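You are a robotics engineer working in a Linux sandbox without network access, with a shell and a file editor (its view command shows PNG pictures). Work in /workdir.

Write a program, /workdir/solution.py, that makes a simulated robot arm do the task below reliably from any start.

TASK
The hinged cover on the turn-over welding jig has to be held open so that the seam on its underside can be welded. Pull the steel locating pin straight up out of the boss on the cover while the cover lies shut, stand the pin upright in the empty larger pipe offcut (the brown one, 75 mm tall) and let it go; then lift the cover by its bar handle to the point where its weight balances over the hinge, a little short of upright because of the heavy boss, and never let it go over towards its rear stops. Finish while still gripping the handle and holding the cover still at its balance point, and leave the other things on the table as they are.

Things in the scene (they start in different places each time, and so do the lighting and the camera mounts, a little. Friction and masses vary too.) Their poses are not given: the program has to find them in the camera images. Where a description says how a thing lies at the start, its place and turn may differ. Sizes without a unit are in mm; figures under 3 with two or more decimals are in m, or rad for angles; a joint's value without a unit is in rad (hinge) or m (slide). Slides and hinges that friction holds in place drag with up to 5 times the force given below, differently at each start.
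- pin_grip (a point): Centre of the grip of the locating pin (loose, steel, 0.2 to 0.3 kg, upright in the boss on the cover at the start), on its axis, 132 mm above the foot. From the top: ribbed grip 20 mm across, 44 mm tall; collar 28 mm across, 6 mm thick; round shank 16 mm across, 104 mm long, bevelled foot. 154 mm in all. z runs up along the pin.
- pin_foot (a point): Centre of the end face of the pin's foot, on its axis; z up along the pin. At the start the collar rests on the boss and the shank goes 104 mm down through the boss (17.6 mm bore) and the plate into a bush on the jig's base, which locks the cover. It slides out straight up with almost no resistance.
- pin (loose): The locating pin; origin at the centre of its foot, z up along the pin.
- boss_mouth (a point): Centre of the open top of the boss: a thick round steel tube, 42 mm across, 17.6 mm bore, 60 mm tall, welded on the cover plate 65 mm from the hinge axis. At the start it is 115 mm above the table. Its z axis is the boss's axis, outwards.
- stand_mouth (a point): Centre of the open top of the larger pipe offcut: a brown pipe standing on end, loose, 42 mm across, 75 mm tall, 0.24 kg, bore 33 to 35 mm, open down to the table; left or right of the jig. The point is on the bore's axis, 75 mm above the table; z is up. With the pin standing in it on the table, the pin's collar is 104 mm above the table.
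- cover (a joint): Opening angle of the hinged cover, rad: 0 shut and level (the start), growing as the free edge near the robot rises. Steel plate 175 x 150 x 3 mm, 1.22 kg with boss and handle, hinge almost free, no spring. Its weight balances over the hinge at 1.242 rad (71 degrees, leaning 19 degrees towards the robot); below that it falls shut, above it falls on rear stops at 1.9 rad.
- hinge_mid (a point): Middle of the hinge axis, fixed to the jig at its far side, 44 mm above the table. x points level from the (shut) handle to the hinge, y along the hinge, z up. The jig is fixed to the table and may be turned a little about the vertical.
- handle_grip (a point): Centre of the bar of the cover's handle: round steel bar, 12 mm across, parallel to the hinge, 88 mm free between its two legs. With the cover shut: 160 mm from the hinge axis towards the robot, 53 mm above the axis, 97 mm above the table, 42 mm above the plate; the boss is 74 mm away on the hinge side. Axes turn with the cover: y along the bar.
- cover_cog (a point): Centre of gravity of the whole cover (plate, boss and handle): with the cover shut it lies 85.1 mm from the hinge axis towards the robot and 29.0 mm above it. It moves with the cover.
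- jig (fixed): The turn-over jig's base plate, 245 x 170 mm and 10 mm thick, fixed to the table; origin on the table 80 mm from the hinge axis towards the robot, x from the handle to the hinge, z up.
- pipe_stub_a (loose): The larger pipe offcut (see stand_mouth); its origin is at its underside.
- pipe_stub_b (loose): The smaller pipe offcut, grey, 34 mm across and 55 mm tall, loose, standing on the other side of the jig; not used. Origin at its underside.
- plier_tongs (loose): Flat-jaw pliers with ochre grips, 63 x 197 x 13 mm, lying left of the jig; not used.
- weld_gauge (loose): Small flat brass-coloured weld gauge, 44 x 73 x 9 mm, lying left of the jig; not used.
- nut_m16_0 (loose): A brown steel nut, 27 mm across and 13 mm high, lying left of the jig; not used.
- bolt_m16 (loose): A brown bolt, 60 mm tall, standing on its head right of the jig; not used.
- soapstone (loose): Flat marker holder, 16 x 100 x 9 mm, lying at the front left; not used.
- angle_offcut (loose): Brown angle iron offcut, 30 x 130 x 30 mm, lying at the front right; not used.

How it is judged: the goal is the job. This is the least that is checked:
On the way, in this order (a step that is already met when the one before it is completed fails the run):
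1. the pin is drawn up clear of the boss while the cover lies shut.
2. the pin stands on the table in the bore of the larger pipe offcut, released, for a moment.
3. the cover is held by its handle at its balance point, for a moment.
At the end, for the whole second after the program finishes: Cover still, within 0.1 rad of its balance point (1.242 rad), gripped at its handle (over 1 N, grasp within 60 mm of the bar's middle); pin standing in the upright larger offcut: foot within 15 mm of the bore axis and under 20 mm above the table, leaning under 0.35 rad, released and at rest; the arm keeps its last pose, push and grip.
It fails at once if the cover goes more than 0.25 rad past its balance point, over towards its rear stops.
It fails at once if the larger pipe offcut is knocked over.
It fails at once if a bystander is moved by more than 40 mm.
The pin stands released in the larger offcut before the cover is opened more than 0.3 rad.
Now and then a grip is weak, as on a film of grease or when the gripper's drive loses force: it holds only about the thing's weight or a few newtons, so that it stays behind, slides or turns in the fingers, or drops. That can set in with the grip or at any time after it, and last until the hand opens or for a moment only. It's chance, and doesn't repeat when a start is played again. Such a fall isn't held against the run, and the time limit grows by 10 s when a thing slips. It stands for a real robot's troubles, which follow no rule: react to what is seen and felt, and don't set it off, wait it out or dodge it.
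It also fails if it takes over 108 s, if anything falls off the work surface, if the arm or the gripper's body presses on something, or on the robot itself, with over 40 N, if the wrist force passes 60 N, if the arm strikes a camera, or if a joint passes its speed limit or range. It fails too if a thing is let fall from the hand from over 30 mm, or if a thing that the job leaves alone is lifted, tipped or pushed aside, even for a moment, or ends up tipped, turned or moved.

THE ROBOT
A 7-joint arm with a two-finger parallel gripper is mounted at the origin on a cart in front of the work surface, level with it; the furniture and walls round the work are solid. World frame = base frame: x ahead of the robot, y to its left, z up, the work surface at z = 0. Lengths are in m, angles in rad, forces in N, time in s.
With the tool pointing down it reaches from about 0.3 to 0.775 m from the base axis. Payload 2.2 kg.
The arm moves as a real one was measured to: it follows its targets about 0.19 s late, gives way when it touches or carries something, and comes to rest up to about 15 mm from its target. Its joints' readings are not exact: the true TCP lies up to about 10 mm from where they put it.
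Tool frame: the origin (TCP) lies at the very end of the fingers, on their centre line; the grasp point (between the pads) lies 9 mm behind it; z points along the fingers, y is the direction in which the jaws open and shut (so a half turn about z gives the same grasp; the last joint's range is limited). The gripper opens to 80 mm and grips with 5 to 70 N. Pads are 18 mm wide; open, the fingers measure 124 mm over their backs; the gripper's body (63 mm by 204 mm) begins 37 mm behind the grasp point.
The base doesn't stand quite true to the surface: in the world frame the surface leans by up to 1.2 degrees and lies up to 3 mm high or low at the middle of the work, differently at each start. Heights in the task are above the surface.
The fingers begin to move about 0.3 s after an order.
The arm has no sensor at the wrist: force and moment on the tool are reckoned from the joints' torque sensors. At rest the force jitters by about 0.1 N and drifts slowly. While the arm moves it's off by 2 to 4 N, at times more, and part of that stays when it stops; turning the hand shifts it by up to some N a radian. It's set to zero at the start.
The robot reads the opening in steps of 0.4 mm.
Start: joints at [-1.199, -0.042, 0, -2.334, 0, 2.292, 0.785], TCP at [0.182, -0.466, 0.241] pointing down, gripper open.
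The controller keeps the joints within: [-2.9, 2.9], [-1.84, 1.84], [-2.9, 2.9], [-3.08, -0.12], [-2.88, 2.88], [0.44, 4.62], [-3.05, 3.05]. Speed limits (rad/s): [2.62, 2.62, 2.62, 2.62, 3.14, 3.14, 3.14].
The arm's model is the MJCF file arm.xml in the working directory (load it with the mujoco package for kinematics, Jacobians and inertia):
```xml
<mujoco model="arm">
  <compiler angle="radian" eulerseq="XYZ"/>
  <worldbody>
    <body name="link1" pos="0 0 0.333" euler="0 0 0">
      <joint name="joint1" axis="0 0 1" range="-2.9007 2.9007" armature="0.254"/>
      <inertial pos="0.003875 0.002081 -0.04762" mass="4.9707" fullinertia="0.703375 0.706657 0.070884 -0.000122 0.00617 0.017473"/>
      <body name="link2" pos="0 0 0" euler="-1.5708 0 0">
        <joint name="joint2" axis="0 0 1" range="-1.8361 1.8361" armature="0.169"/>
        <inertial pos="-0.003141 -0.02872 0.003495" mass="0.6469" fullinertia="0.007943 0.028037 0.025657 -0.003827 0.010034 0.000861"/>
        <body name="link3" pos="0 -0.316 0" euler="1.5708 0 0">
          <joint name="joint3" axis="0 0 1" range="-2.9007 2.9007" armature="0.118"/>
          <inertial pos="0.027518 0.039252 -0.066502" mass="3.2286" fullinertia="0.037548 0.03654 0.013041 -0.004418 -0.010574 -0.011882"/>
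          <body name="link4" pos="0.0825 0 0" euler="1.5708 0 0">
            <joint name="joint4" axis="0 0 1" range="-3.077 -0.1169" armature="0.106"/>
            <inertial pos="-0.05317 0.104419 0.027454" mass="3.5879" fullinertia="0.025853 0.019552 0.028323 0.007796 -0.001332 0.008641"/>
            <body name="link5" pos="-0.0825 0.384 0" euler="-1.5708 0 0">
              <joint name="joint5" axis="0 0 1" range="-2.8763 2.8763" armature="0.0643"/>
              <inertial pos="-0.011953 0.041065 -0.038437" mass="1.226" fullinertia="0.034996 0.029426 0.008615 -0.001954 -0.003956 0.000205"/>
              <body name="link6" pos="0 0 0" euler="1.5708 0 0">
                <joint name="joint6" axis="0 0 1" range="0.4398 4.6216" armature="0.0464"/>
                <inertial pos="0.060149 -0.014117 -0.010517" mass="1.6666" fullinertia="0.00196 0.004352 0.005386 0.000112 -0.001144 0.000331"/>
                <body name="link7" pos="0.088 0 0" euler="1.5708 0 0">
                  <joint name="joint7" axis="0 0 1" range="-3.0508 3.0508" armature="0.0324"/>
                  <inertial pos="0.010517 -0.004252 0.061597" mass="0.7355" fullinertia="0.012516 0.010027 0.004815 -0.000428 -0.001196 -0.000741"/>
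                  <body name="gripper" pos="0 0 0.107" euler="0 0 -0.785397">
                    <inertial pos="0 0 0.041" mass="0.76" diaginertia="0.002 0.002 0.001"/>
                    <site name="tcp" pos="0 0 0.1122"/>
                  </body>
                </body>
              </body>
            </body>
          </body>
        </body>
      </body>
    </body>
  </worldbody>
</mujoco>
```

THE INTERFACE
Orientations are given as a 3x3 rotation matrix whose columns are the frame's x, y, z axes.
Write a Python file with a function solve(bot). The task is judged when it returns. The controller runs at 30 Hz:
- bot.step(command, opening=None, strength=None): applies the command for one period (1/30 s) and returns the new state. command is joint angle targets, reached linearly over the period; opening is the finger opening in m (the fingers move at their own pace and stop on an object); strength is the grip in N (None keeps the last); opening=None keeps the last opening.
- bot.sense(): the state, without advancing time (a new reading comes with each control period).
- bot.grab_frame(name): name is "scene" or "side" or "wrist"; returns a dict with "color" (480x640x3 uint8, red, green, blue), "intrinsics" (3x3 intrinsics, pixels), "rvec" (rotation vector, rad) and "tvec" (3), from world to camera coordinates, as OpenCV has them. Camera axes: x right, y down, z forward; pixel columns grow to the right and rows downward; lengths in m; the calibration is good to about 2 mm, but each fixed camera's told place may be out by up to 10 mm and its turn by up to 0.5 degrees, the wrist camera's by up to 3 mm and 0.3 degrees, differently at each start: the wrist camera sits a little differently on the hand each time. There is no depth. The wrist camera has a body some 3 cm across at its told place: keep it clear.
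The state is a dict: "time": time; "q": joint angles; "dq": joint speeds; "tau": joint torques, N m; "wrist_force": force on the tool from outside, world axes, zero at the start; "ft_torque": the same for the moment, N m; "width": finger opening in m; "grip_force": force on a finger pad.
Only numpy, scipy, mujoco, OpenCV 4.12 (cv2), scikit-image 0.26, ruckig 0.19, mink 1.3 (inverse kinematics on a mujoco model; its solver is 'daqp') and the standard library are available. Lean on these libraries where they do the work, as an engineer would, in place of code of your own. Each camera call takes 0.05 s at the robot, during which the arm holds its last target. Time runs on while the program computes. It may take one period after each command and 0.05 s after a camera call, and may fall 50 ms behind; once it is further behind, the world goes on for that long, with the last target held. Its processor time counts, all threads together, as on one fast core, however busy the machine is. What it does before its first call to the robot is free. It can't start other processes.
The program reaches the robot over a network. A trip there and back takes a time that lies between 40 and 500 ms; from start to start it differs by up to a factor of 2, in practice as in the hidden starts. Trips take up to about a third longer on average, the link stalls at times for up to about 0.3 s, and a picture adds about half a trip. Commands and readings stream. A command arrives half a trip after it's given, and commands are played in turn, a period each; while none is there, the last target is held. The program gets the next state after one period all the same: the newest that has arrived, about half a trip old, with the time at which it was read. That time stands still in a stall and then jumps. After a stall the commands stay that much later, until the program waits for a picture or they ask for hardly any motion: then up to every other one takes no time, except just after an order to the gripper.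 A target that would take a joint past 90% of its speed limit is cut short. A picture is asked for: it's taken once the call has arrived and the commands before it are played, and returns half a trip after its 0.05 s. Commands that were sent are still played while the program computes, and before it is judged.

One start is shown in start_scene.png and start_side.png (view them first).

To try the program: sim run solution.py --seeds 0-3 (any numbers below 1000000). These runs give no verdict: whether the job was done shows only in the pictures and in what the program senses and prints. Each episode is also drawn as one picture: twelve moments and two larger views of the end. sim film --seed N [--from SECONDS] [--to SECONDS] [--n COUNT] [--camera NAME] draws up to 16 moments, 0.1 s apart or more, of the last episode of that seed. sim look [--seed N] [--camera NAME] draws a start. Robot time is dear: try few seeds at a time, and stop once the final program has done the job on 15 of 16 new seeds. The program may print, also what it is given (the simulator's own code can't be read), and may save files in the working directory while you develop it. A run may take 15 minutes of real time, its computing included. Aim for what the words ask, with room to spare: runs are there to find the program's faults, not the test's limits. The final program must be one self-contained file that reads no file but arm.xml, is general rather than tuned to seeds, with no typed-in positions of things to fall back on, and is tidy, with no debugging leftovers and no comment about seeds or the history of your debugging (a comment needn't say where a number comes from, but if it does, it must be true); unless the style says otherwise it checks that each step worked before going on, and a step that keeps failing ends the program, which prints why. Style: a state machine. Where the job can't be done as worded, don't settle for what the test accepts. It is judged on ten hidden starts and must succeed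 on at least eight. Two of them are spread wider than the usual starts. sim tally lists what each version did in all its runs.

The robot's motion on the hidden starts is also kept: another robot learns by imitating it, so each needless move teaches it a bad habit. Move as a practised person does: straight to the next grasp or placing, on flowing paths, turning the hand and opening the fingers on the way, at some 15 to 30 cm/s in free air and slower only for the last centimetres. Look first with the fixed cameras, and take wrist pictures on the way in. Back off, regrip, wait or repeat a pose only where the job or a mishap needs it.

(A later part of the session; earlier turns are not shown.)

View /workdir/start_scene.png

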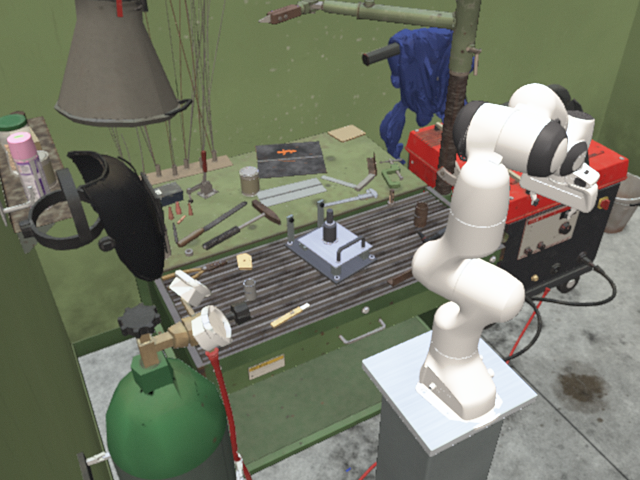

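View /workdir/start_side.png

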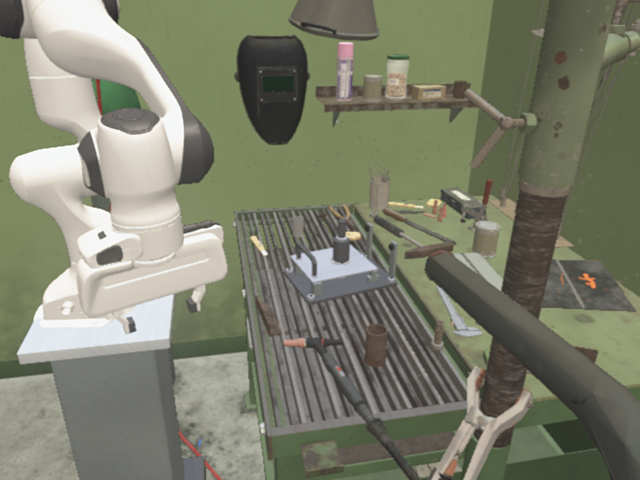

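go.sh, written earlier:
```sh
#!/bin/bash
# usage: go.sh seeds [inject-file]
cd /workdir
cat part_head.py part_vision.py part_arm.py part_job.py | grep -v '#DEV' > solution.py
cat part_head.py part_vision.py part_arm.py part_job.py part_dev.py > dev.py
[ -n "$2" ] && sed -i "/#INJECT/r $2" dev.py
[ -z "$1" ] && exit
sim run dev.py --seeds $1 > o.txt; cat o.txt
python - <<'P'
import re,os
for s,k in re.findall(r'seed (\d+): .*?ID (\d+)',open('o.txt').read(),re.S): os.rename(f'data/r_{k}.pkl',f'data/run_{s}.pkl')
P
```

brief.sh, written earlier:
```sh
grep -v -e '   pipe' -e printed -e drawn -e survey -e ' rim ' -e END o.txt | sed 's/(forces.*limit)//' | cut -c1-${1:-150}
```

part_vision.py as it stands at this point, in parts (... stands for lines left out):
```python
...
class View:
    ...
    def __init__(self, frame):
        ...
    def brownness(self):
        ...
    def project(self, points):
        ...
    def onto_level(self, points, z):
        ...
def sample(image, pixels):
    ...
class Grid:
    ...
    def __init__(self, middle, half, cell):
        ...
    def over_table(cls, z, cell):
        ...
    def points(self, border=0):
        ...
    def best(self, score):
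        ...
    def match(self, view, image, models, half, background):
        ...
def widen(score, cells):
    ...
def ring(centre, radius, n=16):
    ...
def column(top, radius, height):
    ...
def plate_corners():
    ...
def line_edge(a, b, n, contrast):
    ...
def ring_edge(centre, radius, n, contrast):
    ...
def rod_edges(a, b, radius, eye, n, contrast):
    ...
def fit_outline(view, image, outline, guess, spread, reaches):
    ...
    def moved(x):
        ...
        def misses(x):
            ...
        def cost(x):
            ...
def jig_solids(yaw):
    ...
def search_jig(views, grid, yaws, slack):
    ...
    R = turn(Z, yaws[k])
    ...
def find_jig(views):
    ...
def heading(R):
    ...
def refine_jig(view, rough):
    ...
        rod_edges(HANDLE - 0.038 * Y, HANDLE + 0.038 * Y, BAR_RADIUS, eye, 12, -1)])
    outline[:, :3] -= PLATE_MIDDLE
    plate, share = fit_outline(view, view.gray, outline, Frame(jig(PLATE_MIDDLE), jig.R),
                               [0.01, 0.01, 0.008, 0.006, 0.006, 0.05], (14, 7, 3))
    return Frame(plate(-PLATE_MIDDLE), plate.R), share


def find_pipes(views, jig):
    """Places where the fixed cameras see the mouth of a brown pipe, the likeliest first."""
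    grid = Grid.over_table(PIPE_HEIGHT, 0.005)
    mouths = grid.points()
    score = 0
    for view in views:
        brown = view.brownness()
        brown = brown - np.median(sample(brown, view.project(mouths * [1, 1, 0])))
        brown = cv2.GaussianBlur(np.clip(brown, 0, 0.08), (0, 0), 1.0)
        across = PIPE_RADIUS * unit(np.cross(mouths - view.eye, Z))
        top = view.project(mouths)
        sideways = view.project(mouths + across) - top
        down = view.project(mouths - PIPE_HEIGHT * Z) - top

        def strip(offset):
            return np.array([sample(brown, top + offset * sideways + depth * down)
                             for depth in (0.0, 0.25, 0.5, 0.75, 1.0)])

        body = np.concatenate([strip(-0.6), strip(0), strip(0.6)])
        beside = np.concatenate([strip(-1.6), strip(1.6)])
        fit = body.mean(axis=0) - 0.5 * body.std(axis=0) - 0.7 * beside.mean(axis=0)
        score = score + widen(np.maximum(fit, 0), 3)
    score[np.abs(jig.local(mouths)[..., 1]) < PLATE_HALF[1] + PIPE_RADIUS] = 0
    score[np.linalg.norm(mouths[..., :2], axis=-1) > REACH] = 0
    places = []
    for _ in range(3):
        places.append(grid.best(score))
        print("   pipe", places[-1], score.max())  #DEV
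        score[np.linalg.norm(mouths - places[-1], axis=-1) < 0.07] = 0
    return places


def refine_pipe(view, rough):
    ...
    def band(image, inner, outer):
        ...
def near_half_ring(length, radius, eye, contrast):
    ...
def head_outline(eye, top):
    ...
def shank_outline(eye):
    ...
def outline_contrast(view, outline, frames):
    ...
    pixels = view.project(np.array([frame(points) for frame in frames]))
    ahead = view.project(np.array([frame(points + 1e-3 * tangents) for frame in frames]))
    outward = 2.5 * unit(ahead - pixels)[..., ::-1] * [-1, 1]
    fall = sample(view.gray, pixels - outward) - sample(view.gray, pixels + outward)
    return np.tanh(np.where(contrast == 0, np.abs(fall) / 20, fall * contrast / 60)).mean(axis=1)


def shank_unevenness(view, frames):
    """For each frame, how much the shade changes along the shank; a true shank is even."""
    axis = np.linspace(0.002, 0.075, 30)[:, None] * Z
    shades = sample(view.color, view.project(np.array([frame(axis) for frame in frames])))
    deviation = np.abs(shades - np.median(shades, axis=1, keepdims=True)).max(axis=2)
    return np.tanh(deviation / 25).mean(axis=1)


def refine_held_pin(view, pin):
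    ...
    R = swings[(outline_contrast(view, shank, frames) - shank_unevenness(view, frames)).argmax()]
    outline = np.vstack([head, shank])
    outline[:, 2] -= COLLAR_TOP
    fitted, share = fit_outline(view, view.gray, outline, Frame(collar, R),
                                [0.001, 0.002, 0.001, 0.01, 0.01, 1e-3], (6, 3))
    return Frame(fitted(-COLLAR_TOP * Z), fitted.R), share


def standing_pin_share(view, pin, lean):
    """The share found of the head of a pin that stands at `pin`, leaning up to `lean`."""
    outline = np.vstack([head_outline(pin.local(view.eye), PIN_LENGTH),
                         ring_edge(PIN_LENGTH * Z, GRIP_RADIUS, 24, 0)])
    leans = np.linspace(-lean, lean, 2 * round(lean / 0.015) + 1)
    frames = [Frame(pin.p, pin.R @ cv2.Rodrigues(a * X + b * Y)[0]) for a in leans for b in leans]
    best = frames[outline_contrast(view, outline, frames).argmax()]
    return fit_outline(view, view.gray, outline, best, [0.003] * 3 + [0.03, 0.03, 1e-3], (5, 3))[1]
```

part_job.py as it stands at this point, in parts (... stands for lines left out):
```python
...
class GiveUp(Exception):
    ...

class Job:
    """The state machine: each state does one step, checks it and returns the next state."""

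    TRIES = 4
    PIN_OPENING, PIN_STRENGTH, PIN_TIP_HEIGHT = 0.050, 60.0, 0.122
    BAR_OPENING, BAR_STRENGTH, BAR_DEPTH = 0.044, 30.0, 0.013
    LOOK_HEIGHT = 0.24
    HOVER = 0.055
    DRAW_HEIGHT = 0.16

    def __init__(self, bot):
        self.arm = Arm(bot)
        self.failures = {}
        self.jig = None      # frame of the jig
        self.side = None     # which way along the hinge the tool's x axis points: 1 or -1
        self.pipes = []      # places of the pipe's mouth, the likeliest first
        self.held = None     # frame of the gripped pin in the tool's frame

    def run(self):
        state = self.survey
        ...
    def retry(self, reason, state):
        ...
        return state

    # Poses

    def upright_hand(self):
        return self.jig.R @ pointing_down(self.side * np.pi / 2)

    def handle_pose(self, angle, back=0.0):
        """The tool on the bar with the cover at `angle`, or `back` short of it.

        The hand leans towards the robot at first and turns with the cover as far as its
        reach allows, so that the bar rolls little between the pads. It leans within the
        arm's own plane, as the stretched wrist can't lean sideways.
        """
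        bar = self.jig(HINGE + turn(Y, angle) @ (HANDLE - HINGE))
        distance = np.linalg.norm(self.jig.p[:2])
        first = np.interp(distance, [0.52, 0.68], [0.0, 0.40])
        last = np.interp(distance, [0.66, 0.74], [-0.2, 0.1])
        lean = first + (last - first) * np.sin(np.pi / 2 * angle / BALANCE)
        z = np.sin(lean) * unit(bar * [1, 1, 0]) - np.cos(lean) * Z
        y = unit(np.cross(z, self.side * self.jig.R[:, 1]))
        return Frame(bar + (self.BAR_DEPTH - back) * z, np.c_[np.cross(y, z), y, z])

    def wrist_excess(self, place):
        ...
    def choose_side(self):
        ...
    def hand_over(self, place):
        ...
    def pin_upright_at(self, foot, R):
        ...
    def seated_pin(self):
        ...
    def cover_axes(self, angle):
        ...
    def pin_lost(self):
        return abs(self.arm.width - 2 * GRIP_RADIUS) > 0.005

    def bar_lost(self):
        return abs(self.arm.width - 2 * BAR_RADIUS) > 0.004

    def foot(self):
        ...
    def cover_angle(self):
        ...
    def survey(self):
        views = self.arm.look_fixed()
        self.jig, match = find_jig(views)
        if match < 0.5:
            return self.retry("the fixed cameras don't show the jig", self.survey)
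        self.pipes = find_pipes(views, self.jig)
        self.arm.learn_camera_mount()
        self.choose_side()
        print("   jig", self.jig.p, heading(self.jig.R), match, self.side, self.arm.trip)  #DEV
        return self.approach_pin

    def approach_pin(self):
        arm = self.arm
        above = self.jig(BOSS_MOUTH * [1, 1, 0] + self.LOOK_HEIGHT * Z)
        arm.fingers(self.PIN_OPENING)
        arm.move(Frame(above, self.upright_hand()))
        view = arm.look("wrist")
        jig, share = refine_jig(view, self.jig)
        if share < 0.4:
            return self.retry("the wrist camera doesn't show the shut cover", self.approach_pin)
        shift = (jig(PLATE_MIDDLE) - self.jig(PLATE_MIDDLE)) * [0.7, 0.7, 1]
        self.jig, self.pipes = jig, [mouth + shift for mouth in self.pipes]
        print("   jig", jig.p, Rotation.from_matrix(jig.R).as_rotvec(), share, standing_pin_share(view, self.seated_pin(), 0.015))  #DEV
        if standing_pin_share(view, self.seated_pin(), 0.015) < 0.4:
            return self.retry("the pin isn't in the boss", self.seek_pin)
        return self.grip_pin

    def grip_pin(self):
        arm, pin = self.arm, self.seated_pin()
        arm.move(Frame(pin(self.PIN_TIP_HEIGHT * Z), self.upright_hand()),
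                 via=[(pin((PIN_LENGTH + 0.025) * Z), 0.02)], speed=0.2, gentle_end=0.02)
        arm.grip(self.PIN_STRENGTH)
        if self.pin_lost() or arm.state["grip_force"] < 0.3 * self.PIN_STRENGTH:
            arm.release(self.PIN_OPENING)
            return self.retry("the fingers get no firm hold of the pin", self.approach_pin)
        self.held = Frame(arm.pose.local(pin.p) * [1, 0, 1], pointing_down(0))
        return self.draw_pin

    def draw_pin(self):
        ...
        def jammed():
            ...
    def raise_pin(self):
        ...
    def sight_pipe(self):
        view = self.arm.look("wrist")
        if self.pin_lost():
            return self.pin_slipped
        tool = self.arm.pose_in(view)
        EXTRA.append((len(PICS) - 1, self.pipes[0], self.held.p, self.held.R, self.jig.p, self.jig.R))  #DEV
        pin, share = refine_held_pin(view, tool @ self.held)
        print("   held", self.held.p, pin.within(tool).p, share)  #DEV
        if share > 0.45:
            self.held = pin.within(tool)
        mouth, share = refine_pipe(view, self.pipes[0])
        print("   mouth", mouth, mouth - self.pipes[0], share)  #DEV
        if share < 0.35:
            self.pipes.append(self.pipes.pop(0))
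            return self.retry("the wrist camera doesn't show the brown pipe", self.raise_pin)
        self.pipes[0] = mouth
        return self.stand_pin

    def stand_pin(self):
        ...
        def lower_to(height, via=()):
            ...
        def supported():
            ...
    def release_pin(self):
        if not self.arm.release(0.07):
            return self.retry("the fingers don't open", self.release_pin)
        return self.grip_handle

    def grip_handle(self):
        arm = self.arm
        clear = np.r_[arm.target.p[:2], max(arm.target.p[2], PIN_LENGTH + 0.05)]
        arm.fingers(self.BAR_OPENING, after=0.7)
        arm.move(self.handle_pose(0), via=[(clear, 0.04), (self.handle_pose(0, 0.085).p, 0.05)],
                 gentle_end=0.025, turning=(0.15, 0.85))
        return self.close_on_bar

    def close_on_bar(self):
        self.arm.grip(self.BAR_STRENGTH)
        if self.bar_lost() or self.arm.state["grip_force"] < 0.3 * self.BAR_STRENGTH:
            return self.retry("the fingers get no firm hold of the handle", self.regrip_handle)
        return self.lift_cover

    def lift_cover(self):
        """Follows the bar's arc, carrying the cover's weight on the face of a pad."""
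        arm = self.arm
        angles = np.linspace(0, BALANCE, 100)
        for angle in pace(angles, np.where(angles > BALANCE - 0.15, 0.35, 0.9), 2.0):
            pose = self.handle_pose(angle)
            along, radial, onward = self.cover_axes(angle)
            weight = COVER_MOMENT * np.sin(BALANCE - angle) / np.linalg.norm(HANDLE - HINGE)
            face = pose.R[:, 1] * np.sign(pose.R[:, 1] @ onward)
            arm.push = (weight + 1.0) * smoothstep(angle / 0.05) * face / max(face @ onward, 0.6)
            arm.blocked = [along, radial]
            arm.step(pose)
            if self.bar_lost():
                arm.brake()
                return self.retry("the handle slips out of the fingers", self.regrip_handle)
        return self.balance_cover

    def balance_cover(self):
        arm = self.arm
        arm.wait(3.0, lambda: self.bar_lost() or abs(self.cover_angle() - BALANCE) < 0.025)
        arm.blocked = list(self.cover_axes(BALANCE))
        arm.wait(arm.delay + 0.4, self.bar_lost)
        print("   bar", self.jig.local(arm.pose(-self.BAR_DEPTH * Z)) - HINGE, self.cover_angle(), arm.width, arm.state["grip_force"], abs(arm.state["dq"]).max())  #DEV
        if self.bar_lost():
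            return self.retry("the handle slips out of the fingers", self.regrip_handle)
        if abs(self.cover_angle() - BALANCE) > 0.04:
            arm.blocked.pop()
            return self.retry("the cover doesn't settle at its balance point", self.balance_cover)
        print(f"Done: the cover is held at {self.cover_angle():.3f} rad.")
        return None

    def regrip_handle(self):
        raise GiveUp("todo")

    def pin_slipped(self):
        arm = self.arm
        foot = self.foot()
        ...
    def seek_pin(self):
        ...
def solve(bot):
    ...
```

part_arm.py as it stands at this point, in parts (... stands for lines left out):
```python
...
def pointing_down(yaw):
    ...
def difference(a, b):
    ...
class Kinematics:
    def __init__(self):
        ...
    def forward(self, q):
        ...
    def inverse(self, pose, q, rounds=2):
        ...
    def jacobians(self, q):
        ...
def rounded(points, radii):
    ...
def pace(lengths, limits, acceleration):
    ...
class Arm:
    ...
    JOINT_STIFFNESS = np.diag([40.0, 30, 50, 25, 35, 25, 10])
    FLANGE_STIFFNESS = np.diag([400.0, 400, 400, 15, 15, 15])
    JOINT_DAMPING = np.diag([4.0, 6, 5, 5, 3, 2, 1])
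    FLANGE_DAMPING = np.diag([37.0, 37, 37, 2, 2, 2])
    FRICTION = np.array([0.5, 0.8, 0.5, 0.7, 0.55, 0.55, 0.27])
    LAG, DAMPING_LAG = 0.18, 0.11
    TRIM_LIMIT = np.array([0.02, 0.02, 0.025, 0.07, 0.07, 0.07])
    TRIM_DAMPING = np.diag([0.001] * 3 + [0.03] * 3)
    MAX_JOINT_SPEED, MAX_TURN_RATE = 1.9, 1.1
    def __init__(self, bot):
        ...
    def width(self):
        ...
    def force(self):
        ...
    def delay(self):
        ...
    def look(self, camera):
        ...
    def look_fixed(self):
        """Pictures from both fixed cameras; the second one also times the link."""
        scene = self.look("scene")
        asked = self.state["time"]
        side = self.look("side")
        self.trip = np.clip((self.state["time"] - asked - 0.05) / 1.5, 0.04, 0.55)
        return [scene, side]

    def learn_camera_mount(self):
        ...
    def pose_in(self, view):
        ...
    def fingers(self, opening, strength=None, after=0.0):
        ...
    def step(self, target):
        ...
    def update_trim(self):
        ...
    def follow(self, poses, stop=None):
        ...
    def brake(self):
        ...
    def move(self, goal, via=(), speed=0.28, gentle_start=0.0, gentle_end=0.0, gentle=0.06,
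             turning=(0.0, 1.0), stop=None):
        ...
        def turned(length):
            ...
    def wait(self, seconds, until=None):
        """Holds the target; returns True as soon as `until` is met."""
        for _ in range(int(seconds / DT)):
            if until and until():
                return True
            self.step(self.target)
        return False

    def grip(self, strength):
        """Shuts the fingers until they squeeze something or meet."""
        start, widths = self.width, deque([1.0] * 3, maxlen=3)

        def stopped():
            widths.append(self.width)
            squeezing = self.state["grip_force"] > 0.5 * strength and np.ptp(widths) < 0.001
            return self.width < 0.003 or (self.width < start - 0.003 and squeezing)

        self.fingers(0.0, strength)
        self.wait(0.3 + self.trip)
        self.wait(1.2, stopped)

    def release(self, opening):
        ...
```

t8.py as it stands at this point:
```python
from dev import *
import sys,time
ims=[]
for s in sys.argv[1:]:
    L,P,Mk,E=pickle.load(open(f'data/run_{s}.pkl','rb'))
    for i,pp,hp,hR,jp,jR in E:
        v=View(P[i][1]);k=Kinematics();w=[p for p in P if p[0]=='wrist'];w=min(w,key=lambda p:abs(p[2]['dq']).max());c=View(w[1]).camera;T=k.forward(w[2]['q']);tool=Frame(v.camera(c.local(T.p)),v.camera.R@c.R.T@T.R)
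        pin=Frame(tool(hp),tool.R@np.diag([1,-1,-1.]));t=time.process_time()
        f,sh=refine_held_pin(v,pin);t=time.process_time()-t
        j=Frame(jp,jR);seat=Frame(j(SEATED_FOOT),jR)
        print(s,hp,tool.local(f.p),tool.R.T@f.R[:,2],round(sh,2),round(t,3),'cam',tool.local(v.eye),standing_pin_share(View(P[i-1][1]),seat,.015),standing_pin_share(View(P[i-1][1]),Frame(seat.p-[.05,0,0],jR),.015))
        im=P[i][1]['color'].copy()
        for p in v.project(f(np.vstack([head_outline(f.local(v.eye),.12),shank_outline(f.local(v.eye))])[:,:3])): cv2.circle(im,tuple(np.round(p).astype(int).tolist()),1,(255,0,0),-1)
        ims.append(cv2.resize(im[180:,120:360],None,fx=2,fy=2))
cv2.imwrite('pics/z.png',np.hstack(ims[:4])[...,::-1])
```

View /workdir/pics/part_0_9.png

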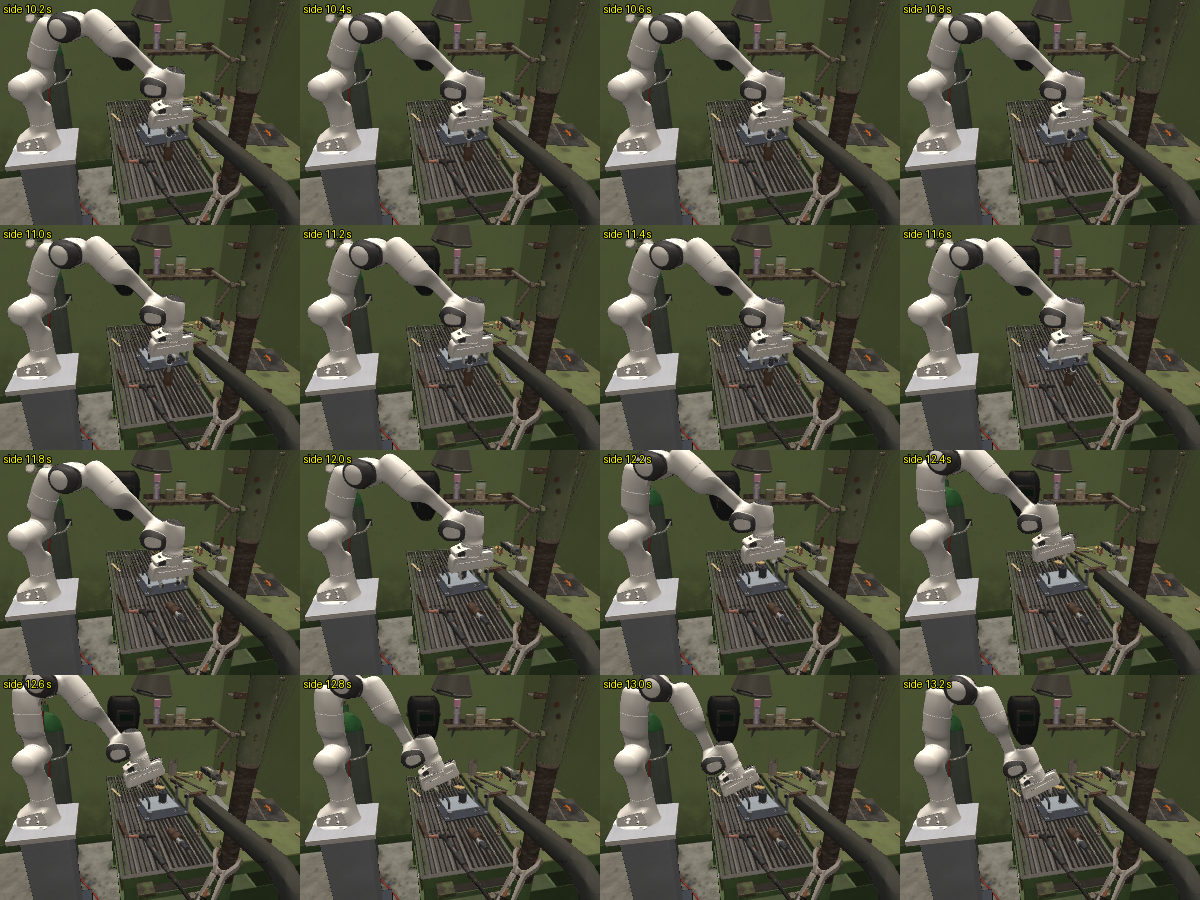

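```bash
cd /workdir; python - <<'E'
s=open('part_vision.py').read()
a=s.index("def shank_unevenness");b=s.index("def standing_pin_share")
s=s[:a]+'''def shank_unevenness(view, eye, frames):
    """For each frame, how much the shade changes along the shank; a true shank is even."""
    line = SHANK_RADIUS * unit(eye * [1, 1, 0]) + np.linspace(0.01, 0.07, 30)[:, None] * Z
    shades = sample(view.color, view.project(np.array([frame(line) for frame in frames])))
    return np.tanh(np.abs(shades - shades[:, -1:]).max(axis=2) / 25).mean(axis=1)


def refine_held_pin(view, pin):
    """The frame of a pin that may have slid in the fingers, and the share of it found."""
    eye = pin.local(view.eye)
    head, shank = head_outline(eye, COLLAR_TOP + 0.01), shank_outline(eye)
    frames = [Frame(pin([0, aside, -slide]), pin.R) for aside in np.arange(-0.005, 0.0051, 0.001)
              for slide in np.arange(-0.010, 0.032, 0.001)]
    collar = frames[outline_contrast(view, head, frames).argmax()](COLLAR_TOP * Z)
    R, play = pin.R, 1e-4
    if abs(pin.local(collar)[2] - COLLAR_TOP) > 0.007:
        # A pin that has slid may have swung as well.
        swings = [pin.R @ turn(Y, swing) for swing in np.linspace(-0.2, 0.2, 41)]
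        frames = [Frame(collar - COLLAR_TOP * R[:, 2], R) for R in swings]
        score = outline_contrast(view, shank, frames) - 2 * shank_unevenness(view, eye, frames)
        R, play = swings[score.argmax()], 0.01
    outline = np.vstack([head, shank])
    outline[:, 2] -= COLLAR_TOP
    fitted, share = fit_outline(view, view.gray, outline, Frame(collar, R),
                                [0.002, 0.002, 0.002, 1e-4, play, 1e-4], (6, 3))
    return Frame(fitted(-COLLAR_TOP * Z), fitted.R), share


'''+s[b:]
a=s.index("def find_pipes");b=s.index("    score[np.abs(jig.local(mouths)")
s=s[:a]+'''def pipe_score(view, mouths):
    """For each place of the mouth, how much a fixed camera sees an upright brown pipe."""
    brown = view.brownness()
    brown -= np.median(sample(brown, view.project(Grid.over_table(0.0, 0.01).points())))
    brown = cv2.GaussianBlur(np.clip(brown, 0, 0.08), (0, 0), 1.0)
    top = view.project(mouths)
    sideways = view.project(mouths + PIPE_RADIUS * unit(np.cross(mouths - view.eye, Z))) - top
    down = view.project(mouths - PIPE_HEIGHT * Z) - top

    def strips(*offsets):
        return np.array([sample(brown, top + offset * sideways + depth * down)
                         for offset in offsets for depth in np.linspace(0, 1, 5)])

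    body, beside = strips(-0.6, 0, 0.6), strips(-1.6, 1.6)
    return np.maximum(body.mean(axis=0) - 0.5 * body.std(axis=0) - 0.7 * beside.mean(axis=0), 0)


def pipe_stands(before, after, mouth):
    """Whether a fixed camera still sees the pipe upright, as it did before."""
    near = Grid(mouth, 0.025, 0.0025).points()
    then, now = pipe_score(before, near), pipe_score(after, near)
    print("   stands", widen(now, 2).flat[then.argmax()] / then.max())  #DEV
    return widen(now, 2).flat[then.argmax()] > 0.4 * then.max()


def find_pipes(views, jig):
    """Places where the fixed cameras see the mouth of a brown pipe, the likeliest first."""
    grid = Grid.over_table(PIPE_HEIGHT, 0.005)
    mouths = grid.points()
    score = sum(widen(pipe_score(view, mouths), 3) for view in views)
'''+s[b:]
open('part_vision.py','w').write(s)

s=open('part_job.py').read()
s=s.replace("""        above = self.jig(BOSS_MOUTH * [1, 1, 0] + self.LOOK_HEIGHT * Z)
""","").replace("arm.move(Frame(above, self.upright_hand()))","arm.move(self.cover_viewpoint())")
s=s.replace("    def handle_pose",'''    def cover_viewpoint(self):
        return Frame(self.jig([BOSS_MOUTH[0], 0.02 * self.side, self.LOOK_HEIGHT]), self.upright_hand())

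    def handle_pose''')
s=s.replace("return abs(self.arm.width - 2 * GRIP_RADIUS) > 0.005","return self.arm.width < 2 * GRIP_RADIUS - 0.005").replace("return abs(self.arm.width - 2 * BAR_RADIUS) > 0.004","""return self.arm.width < 2 * BAR_RADIUS - 0.004

    def firm_on(self, radius):
        return abs(self.arm.width - 2 * radius) < 0.003 and self.arm.state["grip_force"] > 12""")
s=s.replace('if self.pin_lost() or arm.state["grip_force"] < 0.3 * self.PIN_STRENGTH:','if not self.firm_on(GRIP_RADIUS):')
s=s.replace("        views = self.arm.look_fixed()\n        self.jig, match = find_jig(views)","        self.views = self.arm.look_fixed()\n        self.jig, match = find_jig(self.views.values())").replace("find_pipes(views,","find_pipes(self.views.values(),")
s=s.replace("        self.jig = None ","        self.views = {}      # the fixed cameras' first pictures\n        self.jig = None ")
s=s.replace("the tool's frame\n","the tool's frame\n        self.dropped = None  # where the pin left the fingers\n        self.stowed = False  # whether the pin is known to stand in the pipe\n")
a=s.index("    def close_on_bar");b=s.index("    def lift_cover")
s=s[:a]+'''    def close_on_bar(self):
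        """Grips the bar; while the fingers start, a fixed camera checks on the pipe."""
        self.arm.grip(self.BAR_STRENGTH, meanwhile=None if self.stowed else self.check_pipe)
        if not self.stowed:
            self.leave_bar()
            self.dropped = self.pipes[0]
            return self.retry("the pipe doesn't seem to stand", self.look_in_pipe)
        if not self.firm_on(BAR_RADIUS):
            return self.retry("the fingers get no firm hold of the handle", self.regrip_handle)
        return self.lift_cover

'''+s[b:]
s=s.replace("    # States\n",'''    def check_pipe(self):
        mouth = self.pipes[0]
        camera = "scene" if self.jig.local(mouth)[1] > 0 else "side"
        self.stowed = pipe_stands(self.views[camera], self.arm.look(camera), mouth)

    # States
''')
s=s.replace('''        if abs(self.cover_angle() - BALANCE) > 0.04:''','''        if not self.firm_on(BAR_RADIUS):
            arm.release(2 * BAR_RADIUS + 0.01)
            arm.grip(self.BAR_STRENGTH)
            return self.retry("the grip on the handle is weak", self.balance_cover)
        if abs(self.cover_angle() - BALANCE) > 0.04:''').replace("            arm.blocked.pop()\n","").replace("        arm.wait(3.0, lambda","        arm.blocked = self.cover_axes(BALANCE)[:2]\n        arm.wait(3.0, lambda").replace("list(self.cover_axes(BALANCE))","self.cover_axes(BALANCE)")
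a=s.index("    def regrip_handle");b=s.index("def solve")
s=s[:a]+'''    # States after a mishap

    def leave_bar(self):
        arm = self.arm
        arm.release(self.BAR_OPENING)
        arm.move(self.cover_viewpoint(), via=[(arm.target(-0.05 * Z), 0.025)], speed=0.2)

    def regrip_handle(self):
        arm = self.arm
        self.leave_bar()
        jig, share = refine_jig(arm.look("wrist"), self.jig)
        if share < 0.35:
            return self.retry("the cover hasn't fallen shut", self.regrip_handle)
        self.jig = jig
        arm.move(self.handle_pose(0), via=[(self.handle_pose(0, 0.07).p, 0.04)], gentle_end=0.025,
                 turning=(0, 0.8))
        return self.close_on_bar

    def pin_slipped(self):
        self.dropped = self.foot()
        self.arm.release(self.PIN_OPENING)
        for mouth, state in ((self.jig(BOSS_MOUTH), self.approach_pin), (self.pipes[0], self.look_in_pipe)):
            if np.linalg.norm((self.dropped - mouth)[:2]) < 0.02:
                return self.retry("the pin slips out of the fingers", state)
        return self.retry("the pin slips out of the fingers", self.seek_pin)

    def look_in_pipe(self):
        arm, floor = self.arm, self.pipes[0] - PIPE_HEIGHT * Z
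        above = floor + self.LOOK_HEIGHT * Z
        arm.fingers(self.WIDE_OPENING)
        arm.move(Frame(above, self.hand_over(floor)), via=[(np.r_[arm.target.p[:2], above[2]], 0.03)],
                 turning=(0.5, 1.0))
        arm.wait(0.5)
        share = standing_pin_share(arm.look("wrist"), Frame(floor, self.jig.R), 0.24)
        print("   in pipe", share)  #DEV
        self.stowed = share > 0.4
        return self.grip_handle if self.stowed else self.seek_pin

    def seek_pin(self):
        arm = self.arm
        for dx in (-0.06, 0.06):
            p = np.r_[self.dropped[:2], 0.36] + dx * X
            arm.move(Frame(p, self.hand_over(p)))
            arm.look("wrist")
        raise GiveUp("todo")


'''+s[b:]
s=s.replace("release(0.07)","release(self.WIDE_OPENING)").replace("    LOOK_HEIGHT =","    WIDE_OPENING = 0.07\n    LOOK_HEIGHT =").replace("if share < 0.4:","if share < 0.35:").replace("if share > 0.45:","if share > 0.4:")
open('part_job.py','w').write(s)
s=open('part_arm.py').read()
s=s.replace("return [scene, side]",'return {"scene": scene, "side": side}').replace("def grip(self, strength):","def grip(self, strength, meanwhile=None):")
s=s.replace("""        self.wait(0.3 + self.trip)
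        self.wait(1.2, stopped)""","""        self.wait(0.2)
        if meanwhile:
            meanwhile()
        self.wait(1.3 + self.trip, stopped)""")
open('part_arm.py','w').write(s)
E
./go.sh; python t8.py 4 5 6 7 8 9 10 11 | cut -c1-100
cat > t10.py <<'E'
from dev import *
import sys
mount=Frame([.0759,.024,-.092],Rotation.from_rotvec([-0.2811,-0.2806,1.5517]).as_matrix());tic=Frame(0*Z,np.eye(3)).within(mount)
for s in range(4,12):
    L,P,Mk,E=pickle.load(open(f'data/run_{s}.pkl','rb'))
    i,pp,hp,hR,jp,jR=E[0];print(s,end='');pipe_stands(View(P[1][1]),View(P[-1][1]),pp)
    v=View(P[i][1]);T=v.camera@tic
    for sl,sw in((.015,.1),(.02,-.08)):
        R=hR@turn(Y,sw);col=Frame(hp,hR)(.11*Z)
        f,sh=refine_held_pin(v,T@Frame(col-(.11-sl)*R[:,2],R));f=f.within(T);print('      ',f.p,f.R[:,2],sh)
E
python t10.py
cat > inj_drop.py <<'E'
_step = Spy.step
def step(s, q, **k):
    st = s.b.sense(); names = [m[1] for m in MARKS]
    s.n = getattr(s, 'n', -1)
    if s.n < 0 and names[-1] == 'draw_pin' and len(LOG) > MARKS[-1][0] + 2:
        far = [0.012, 0.04, 0.08, 0.003][int(PICS[0][1]['color'].sum()) % 4]
        if np.linalg.norm((LOG[-1][1] - LOG[MARKS[-1][0]][1])[:2]) > far: s.n = 0; k = dict(opening=0.026); print('   INJECT', far)
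    elif s.n >= 0:
        s.n += 1
        if s.n == 5: k = dict(opening=0.0)
    return _step(s, q, **k)
Spy.step = step
E
mkdir -p keep; cp data/run_* keep/; ./go.sh 12-15 inj_drop.py >/dev/null; bash brief.sh 90
python - <<'E'
import pickle,numpy as np,cv2
r=[]
for s in range(12,16):
    L,P,Mk,E=pickle.load(open(f'/workdir/data/run_{s}.pkl','rb'));r.append(np.hstack([P[-4][1]['color'],P[-3][1]['color'],P[-1][1]['color'][:,200:500]]))
cv2.imwrite('/workdir/pics/w.png',np.vstack(r)[...,::-1])
E
```

View /workdir/pics/w.png

```text
4 [-0.0019 -0.      0.1221] [-0.0031  0.      0.1211] [ 0. -0. -1.] 0.68 0.015 cam [ 0.0759  0.024  
5 [-0.0013  0.      0.1221] [-0.0032  0.0005  0.1222] [ 0. -0. -1.] 0.64 0.014 cam [ 0.0759  0.024  
6 [-0.0023 -0.      0.1221] [-0.0029  0.0009  0.1202] [ 0. -0. -1.] 0.65 0.014 cam [ 0.0759  0.024  
7 [-0.0022 -0.      0.1224] [-0.004  -0.0017  0.1237] [ 0. -0. -1.] 0.66 0.013 cam [ 0.0759  0.024  
8 [-0.0004 -0.      0.1223] [-0.0013 -0.0007  0.1201] [ 0. -0. -1.] 0.54 0.016 cam [ 0.0759  0.024  
9 [-0.0024 -0.      0.1227] [-0.0031  0.0008  0.1186] [-0.  0. -1.] 0.58 0.015 cam [ 0.0759  0.024  
10 [-0.002  -0.      0.1224] [-0.0038 -0.0024  0.1226] [ 0. -0. -1.] 0.62 0.014 cam [ 0.0759  0.024 
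11 [-0.0016  0.      0.1225] [-0.0028  0.0003  0.1217] [ 0. -0. -1.] 0.71 0.014 cam [ 0.0759  0.024 
4   stands 0.830097
       [-0.0028  0.0003  0.1196] [ 0.0069 -0.     -1.    ] 0.6979166666666666
       [-0.0031  0.0002  0.1204] [ 0.0055 -0.     -1.    ] 0.71875
5   stands 0.8524411
       [-0.0024  0.0009  0.119 ] [ 0.0127  0.     -0.9999] 0.65625
       [-0.0031  0.0006  0.1211] [ 0.0055 -0.     -1.    ] 0.65625
6   stands 0.79326636
       [-0.0031  0.001   0.119 ] [ 0.009 -0.    -1.   ] 0.6458333333333334
       [-0.0034  0.0009  0.1199] [ 0.007 -0.    -1.   ] 0.65625
7   stands 0.79410493
       [-0.0037 -0.0014  0.1221] [ 0.0064 -0.     -1.    ] 0.6354166666666666
       [-0.0044 -0.0016  0.1242] [ 0.0093  0.     -1.    ] 0.625
8   stands 0.83583647
       [-0.0013 -0.0006  0.1183] [ 0.0101 -0.     -0.9999] 0.6354166666666666
       [-0.0016 -0.0007  0.119 ] [ 0.0101 -0.     -0.9999] 0.6041666666666666
9   stands 0.03416531
       [-0.0034  0.0008  0.1199] [-0.0077  0.     -1.    ] 0.6354166666666666
       [-0.0037  0.0005  0.1211] [-0.012   0.     -0.9999] 0.6666666666666666
10   stands 0.7889747
       [-0.0035 -0.0021  0.1209] [ 0.0068 -0.     -1.    ] 0.6666666666666666
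       [-0.0036 -0.0022  0.1212] [ 0.0071 -0.     -1.    ] 0.6354166666666666
11   stands 0.7931974
       [-0.0024  0.0004  0.1205] [ 0.0048  0.     -1.    ] 0.7083333333333334
       [-0.0027  0.0003  0.1214] [ 0.0018 -0.     -1.    ] 0.7083333333333334
seed 12: ran (15.34 s, 0.05 s of it while the program computed)
  peaks : {'wrist_N': 6.25, 'joint_speed': 0.31}
       jig [ 0.6285  0.0389 -0.    ] -0.15 0.80240893 -1.0 0.2833333333333333
    1.30 approach_pin w=0.0803 g=0.0 err [-0.0017 -0.0013 -0.0003  0.      0.      0.    ]
       jig [0.6395 0.0299 0.008 ] [-0.0151 -0.0179 -0.1604] 0.6964285714285714 0.833333333
    4.74 grip_pin w=0.0499 g=0.0 err [-0.9899  1.6046 -3.144   0.7354  1.5478  2.4507]
    6.97 draw_pin w=0.0191 g=60.0 err [-0.6724 -0.3897  0.3549  0.6635  0.9123  0.4656]
       INJECT 0.003
    9.14 pin_slipped w=0.0039 g=0.0 err [ 29.2705 -85.1635  17.0917  -2.039   -2.2209 -93.
    Trying again: the pin slips out of the fingers.
    9.87 seek_pin w=0.0090 g=0.0 err [-0.6017  1.2606 -1.1755 -2.3349  1.3175 -1.9083]
    Giving up: todo.
       drift after end mm [53.4277 -2.6281 -5.6761] T 12.9833
       WEAK 1 [(8.73, 4.8)]
seed 13: ran (14.6 s, 0.05 s of it while the program computed)
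  peaks : {'wrist_N': 2.57, 'joint_speed': 0.35}
       jig [0.6651 0.0313 0.    ] -0.09999999999999996 0.847198 -1.0 0.19446666666666668
    1.00 approach_pin w=0.0803 g=0.0 err [-0.0011  0.0013 -0.0013  0.      0.      0.    ]
       jig [0.6655 0.0216 0.0038] [-0.0098  0.0047 -0.1205] 0.7202380952380952 0.777777777
    4.26 grip_pin w=0.0499 g=0.0 err [-0.72    2.7763 -3.2983  1.4029  1.7216  0.7629]
    6.42 draw_pin w=0.0191 g=60.0 err [ 0.0379 -0.3939  0.375   0.4517 -0.3727 -0.0591]
       INJECT 0.012
    8.71 pin_slipped w=0.0031 g=0.0 err [  22.1799 -126.313    13.9754   -5.4288    0.7585
    Trying again: the pin slips out of the fingers.
    9.46 seek_pin w=0.0090 g=0.0 err [-1.864   3.0558 -2.1364 -4.3883 -3.942  -2.2135]
    Giving up: todo.
       drift after end mm [37.4481 -2.1227 -4.4993] T 12.5083
       WEAK 1 [(8.28, 15.9)]
seed 14: ran (14.83 s, 0.05 s of it while the program computed)
  peaks : {'wrist_N': 3.71, 'joint_speed': 0.34}
       jig [0.6558 0.0094 0.    ] 0.19999999999999996 0.8032842 -1.0 0.23333333333333336
    1.18 approach_pin w=0.0803 g=0.0 err [ 0.003   0.0022 -0.0019  0.0028  0.0087  0.0148]
       jig [ 0.663  -0.0118  0.0046] [-0.0085 -0.0103  0.1784] 0.6845238095238095 0.875
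    4.38 grip_pin w=0.0499 g=0.0 err [-1.2797  1.9954 -3.1928  1.3357  1.1074  1.1388]
    6.58 draw_pin w=0.0191 g=60.0 err [-0.0384 -1.0281  0.3957 -0.0874 -0.2279 -0.2539]
       INJECT 0.003
    8.73 pin_slipped w=0.0055 g=0.0 err [  19.2191 -112.0778   16.5935   -0.8727    0.6586
    Trying again: the pin slips out of the fingers.
    9.47 seek_pin w=0.0121 g=0.0 err [-1.8744  2.5839 -1.3168 -5.0522  2.3302 -0.3266]
    Giving up: todo.
       drift after end mm [42.9701 -2.7186 -5.3578] T 12.575
seed 15: ran (15.27 s, 0.05 s of it while the program computed)
  peaks : {'wrist_N': 13.21, 'joint_speed': 0.4}
       jig [0.6478 0.0186 0.    ] -0.2 0.8075502 -1.0 0.25
    1.19 approach_pin w=0.0803 g=0.0 err [-0.0014 -0.0002 -0.0013  0.      0.      0.    ]
       jig [0.6612 0.0092 0.0035] [ 0.0066 -0.0069 -0.2275] 0.6726190476190477 0.777777777
    4.45 grip_pin w=0.0499 g=0.0 err [-1.1056  2.0266 -3.2636  1.099   1.6729  2.0608]
    6.89 draw_pin w=0.0191 g=60.0 err [-3.5673  0.5099  0.2682 -3.0755  4.9131  1.5063]
       INJECT 0.003
    9.14 pin_slipped w=0.0055 g=0.0 err [  0.1225 -76.3994  14.1796   2.102  -15.3548 -60.
    Trying again: the pin slips out of the fingers.
    9.93 seek_pin w=0.0105 g=0.0 err [  3.1224   0.4875  -1.0122   2.4546 -11.7164  -2.398
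    Giving up: todo.
       drift after end mm [41.9638 -3.0605 -5.171 ] T 13.0
4 run
```

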